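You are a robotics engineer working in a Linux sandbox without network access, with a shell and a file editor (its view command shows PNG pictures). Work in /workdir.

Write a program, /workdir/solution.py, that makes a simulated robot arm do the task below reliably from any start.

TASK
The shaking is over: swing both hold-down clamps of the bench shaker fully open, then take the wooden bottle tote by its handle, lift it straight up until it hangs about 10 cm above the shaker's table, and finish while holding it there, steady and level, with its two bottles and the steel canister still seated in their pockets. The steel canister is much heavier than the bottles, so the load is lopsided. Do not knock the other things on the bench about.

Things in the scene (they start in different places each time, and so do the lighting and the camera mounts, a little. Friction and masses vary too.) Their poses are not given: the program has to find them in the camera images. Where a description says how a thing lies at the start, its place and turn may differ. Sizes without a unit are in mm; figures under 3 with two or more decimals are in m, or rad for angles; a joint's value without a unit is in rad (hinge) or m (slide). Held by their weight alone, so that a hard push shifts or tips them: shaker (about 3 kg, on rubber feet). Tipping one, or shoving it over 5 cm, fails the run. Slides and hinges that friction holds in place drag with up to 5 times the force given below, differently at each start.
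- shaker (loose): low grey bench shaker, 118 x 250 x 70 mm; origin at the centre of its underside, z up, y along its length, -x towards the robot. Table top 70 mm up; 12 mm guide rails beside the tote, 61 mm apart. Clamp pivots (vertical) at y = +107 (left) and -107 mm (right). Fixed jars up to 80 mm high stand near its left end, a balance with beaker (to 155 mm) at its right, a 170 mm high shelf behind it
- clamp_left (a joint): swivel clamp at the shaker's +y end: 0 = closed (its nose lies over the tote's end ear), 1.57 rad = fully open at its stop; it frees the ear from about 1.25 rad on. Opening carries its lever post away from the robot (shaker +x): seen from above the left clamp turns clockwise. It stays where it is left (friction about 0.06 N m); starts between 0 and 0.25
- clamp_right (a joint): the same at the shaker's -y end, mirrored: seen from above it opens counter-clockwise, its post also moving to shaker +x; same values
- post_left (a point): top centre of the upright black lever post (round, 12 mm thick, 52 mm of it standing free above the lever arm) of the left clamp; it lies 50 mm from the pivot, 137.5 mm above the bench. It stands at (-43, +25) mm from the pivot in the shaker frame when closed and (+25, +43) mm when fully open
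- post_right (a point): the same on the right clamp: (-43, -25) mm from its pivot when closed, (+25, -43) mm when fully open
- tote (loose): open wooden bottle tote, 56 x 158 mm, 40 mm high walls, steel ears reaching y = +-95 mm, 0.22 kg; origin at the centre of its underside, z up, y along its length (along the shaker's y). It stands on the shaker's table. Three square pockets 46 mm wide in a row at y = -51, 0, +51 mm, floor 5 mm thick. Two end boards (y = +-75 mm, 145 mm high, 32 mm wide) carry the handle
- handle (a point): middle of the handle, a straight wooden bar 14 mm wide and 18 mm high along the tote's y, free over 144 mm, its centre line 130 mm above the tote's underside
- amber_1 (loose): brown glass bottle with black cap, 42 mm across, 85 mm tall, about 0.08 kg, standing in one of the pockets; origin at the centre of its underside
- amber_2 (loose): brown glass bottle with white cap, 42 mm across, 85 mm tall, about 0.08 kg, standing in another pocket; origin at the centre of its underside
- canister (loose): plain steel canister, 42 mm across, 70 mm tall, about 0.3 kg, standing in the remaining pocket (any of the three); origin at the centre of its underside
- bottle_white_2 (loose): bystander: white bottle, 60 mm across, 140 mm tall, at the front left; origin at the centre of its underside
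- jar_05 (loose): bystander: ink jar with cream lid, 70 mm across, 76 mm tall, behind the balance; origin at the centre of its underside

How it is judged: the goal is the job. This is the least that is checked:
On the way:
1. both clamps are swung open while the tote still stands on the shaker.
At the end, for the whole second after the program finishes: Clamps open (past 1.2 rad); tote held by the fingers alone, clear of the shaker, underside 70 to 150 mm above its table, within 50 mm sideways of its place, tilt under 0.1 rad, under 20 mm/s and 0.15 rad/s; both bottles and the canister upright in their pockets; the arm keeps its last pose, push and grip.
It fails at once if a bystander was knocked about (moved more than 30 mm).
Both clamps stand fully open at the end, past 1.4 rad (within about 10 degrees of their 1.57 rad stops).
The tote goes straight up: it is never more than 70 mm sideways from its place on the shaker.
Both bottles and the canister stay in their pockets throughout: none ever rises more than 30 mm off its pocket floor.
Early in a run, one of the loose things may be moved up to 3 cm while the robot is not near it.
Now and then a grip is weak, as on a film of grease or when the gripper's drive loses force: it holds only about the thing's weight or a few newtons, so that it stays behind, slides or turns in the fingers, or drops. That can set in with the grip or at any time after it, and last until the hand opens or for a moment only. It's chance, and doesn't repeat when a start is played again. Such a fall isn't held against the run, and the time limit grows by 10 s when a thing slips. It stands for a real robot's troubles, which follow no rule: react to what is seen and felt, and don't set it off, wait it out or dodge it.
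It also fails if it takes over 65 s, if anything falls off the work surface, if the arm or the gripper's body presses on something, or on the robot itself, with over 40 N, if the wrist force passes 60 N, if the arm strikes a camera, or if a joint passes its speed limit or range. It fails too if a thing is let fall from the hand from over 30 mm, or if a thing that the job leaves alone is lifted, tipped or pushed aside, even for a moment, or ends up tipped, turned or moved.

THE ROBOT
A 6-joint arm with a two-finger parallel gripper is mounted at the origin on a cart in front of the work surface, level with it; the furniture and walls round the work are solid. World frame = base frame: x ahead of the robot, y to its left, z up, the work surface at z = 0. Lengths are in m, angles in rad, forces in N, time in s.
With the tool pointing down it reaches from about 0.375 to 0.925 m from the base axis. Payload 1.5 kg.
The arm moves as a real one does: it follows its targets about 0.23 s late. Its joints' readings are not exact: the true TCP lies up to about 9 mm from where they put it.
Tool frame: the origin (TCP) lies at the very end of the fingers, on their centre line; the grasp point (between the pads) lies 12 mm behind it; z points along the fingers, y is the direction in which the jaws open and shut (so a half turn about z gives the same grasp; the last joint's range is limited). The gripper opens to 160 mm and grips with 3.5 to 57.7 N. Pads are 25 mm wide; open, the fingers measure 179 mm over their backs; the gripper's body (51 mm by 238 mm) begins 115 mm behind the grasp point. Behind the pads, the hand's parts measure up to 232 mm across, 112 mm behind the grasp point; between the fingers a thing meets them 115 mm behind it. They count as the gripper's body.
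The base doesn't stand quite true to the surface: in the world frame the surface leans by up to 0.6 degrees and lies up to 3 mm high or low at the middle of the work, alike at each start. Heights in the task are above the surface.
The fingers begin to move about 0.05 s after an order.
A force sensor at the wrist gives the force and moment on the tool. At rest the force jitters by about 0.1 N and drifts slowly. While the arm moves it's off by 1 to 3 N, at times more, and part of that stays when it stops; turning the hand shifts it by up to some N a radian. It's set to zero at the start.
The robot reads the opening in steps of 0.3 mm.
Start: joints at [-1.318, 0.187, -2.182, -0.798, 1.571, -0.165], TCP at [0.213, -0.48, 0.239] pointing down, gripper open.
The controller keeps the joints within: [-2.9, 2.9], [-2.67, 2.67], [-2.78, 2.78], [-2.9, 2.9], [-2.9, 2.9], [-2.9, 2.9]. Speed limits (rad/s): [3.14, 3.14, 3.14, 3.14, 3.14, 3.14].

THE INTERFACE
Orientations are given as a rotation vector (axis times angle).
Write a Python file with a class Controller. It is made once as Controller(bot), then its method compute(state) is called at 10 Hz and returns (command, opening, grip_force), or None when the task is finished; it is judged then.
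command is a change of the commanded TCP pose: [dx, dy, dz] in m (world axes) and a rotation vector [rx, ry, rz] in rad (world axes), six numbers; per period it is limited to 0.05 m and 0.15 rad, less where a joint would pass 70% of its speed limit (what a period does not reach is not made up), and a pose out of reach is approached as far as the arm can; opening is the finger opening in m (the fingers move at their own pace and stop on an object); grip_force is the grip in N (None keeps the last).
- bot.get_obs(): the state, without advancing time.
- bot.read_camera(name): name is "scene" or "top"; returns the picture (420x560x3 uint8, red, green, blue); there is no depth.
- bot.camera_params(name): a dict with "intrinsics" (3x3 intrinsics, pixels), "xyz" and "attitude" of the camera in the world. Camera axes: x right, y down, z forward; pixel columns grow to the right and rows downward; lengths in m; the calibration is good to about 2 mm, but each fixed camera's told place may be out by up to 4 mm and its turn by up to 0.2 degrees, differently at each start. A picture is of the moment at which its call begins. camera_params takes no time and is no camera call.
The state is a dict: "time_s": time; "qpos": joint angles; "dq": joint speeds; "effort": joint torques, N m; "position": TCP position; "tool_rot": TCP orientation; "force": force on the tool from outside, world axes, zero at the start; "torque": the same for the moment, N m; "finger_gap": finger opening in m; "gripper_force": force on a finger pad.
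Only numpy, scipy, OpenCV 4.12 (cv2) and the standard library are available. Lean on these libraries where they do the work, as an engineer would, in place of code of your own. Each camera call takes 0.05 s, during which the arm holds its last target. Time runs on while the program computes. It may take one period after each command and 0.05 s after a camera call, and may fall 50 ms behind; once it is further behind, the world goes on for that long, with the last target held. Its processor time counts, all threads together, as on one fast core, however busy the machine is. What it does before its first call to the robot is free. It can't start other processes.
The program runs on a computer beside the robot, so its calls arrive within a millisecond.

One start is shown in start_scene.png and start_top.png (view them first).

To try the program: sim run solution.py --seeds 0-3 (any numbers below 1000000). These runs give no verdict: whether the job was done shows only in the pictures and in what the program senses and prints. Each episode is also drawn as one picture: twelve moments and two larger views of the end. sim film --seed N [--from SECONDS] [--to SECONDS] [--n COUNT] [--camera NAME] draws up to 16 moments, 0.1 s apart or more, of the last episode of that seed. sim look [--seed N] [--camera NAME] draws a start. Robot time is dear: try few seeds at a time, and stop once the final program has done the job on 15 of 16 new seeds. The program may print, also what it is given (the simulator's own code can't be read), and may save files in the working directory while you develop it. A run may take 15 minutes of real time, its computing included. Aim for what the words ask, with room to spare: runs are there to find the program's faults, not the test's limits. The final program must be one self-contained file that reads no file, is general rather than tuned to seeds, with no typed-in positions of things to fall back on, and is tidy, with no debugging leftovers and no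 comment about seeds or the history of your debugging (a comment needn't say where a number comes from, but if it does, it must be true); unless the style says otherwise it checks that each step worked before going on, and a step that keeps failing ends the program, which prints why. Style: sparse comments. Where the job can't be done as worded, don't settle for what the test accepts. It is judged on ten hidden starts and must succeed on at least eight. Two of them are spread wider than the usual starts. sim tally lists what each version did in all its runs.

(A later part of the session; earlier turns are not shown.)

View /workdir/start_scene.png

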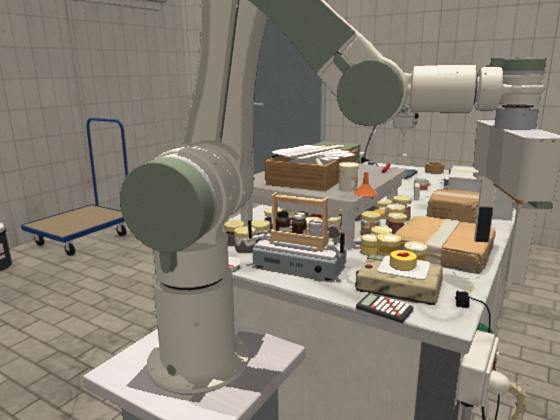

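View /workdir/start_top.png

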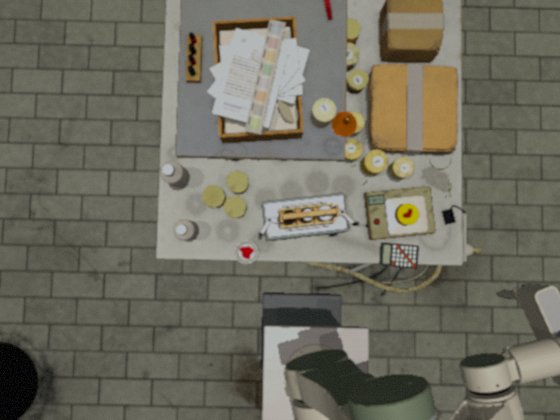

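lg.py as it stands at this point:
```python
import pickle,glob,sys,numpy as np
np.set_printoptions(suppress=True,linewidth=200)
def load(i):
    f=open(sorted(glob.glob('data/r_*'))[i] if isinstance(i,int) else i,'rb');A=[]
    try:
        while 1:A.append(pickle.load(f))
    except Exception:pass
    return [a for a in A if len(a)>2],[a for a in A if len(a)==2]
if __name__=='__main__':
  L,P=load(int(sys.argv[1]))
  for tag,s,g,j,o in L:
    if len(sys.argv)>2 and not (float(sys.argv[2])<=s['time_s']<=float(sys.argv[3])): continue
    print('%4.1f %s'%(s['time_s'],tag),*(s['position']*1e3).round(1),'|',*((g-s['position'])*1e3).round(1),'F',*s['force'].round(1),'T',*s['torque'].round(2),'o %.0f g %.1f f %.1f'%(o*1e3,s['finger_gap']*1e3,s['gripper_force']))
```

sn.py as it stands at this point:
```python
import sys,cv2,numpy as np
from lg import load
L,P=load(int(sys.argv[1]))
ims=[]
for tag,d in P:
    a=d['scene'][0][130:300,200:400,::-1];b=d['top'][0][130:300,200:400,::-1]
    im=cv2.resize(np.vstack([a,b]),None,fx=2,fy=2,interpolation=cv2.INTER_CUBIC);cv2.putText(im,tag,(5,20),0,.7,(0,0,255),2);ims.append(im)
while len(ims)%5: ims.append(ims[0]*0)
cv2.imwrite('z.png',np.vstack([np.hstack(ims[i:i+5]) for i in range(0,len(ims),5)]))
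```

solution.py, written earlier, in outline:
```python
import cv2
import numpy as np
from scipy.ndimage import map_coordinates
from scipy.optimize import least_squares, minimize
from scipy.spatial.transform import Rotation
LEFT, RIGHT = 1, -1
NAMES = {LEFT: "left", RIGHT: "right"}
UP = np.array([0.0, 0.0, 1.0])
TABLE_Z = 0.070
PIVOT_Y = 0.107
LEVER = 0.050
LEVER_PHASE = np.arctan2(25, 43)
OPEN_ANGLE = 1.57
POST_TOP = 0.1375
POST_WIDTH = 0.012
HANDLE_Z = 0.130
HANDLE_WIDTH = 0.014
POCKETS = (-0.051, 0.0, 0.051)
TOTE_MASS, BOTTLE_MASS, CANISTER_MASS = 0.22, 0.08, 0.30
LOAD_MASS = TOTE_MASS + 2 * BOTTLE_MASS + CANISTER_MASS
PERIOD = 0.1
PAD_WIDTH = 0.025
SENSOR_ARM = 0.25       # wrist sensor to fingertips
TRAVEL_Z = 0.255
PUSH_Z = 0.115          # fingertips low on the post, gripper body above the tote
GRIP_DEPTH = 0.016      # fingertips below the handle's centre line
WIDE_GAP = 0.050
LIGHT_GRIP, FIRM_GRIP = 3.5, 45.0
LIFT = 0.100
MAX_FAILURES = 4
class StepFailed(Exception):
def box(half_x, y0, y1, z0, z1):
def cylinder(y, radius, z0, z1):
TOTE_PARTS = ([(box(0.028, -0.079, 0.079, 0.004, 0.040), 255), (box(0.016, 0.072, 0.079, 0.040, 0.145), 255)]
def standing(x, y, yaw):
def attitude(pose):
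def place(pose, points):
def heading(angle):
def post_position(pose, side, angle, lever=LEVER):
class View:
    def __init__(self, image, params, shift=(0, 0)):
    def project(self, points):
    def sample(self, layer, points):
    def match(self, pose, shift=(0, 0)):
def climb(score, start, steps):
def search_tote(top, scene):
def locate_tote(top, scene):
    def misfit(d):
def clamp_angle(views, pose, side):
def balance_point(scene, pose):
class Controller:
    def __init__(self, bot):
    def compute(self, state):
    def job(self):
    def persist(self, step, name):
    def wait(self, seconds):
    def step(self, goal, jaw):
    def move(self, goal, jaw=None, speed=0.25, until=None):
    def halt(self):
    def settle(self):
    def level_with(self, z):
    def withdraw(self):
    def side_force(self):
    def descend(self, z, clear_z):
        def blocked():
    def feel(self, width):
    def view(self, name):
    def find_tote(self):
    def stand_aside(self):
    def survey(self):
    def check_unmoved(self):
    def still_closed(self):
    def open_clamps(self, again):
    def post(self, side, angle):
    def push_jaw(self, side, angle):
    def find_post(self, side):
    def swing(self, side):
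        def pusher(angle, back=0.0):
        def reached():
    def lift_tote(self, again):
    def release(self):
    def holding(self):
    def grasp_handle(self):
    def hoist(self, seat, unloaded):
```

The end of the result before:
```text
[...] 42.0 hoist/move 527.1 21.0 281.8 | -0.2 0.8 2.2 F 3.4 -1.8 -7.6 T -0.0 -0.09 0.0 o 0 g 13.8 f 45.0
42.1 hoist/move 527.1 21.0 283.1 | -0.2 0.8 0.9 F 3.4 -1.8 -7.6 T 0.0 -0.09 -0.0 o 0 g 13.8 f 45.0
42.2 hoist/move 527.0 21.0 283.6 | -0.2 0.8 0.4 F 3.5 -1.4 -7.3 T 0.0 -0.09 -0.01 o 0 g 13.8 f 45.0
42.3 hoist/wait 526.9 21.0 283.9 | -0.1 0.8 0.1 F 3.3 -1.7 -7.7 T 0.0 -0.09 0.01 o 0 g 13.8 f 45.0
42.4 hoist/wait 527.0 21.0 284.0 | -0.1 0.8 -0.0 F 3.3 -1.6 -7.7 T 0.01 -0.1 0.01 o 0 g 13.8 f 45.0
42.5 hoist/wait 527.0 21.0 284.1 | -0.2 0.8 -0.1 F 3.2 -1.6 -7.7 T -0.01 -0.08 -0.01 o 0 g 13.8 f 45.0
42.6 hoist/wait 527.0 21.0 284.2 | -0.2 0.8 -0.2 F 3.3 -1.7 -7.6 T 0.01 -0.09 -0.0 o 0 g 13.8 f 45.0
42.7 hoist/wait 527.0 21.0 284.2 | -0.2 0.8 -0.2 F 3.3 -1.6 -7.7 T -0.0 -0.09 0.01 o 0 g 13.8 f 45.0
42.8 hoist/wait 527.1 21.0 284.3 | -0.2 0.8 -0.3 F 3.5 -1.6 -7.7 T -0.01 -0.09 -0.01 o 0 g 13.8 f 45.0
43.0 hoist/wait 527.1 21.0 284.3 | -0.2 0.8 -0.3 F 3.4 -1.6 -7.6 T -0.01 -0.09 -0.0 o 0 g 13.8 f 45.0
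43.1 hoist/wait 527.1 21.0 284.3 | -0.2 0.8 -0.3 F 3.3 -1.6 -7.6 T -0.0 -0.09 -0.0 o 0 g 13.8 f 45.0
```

View /workdir/pics/film_17_0.png

```bash
cd /workdir; cat > sn.py <<'E'
import sys,cv2,numpy as np
from lg import load
from solution import *
L,P=load(int(sys.argv[1]))
ims=[]
for t,d in P[-int(sys.argv[2]):]:
    v=View(d['im'],d['pa'],d['shift'])
    a=d['im'][140:290,230:380,::-1];b=cv2.cvtColor(np.uint8(v.wood*255),cv2.COLOR_GRAY2BGR)[140:290,230:380]
    im=cv2.resize(np.vstack([a,b]),None,fx=3,fy=3,interpolation=cv2.INTER_CUBIC);cv2.putText(im,'%.1f'%t,(5,20),0,.7,(0,0,255),2);ims.append(im)
while len(ims)%4: ims.append(ims[0]*0)
cv2.imwrite('z.png',np.vstack([np.hstack(ims[i:i+4]) for i in range(0,len(ims),4)]))
E
python3 sn.py -1 8
```

View /workdir/z.png

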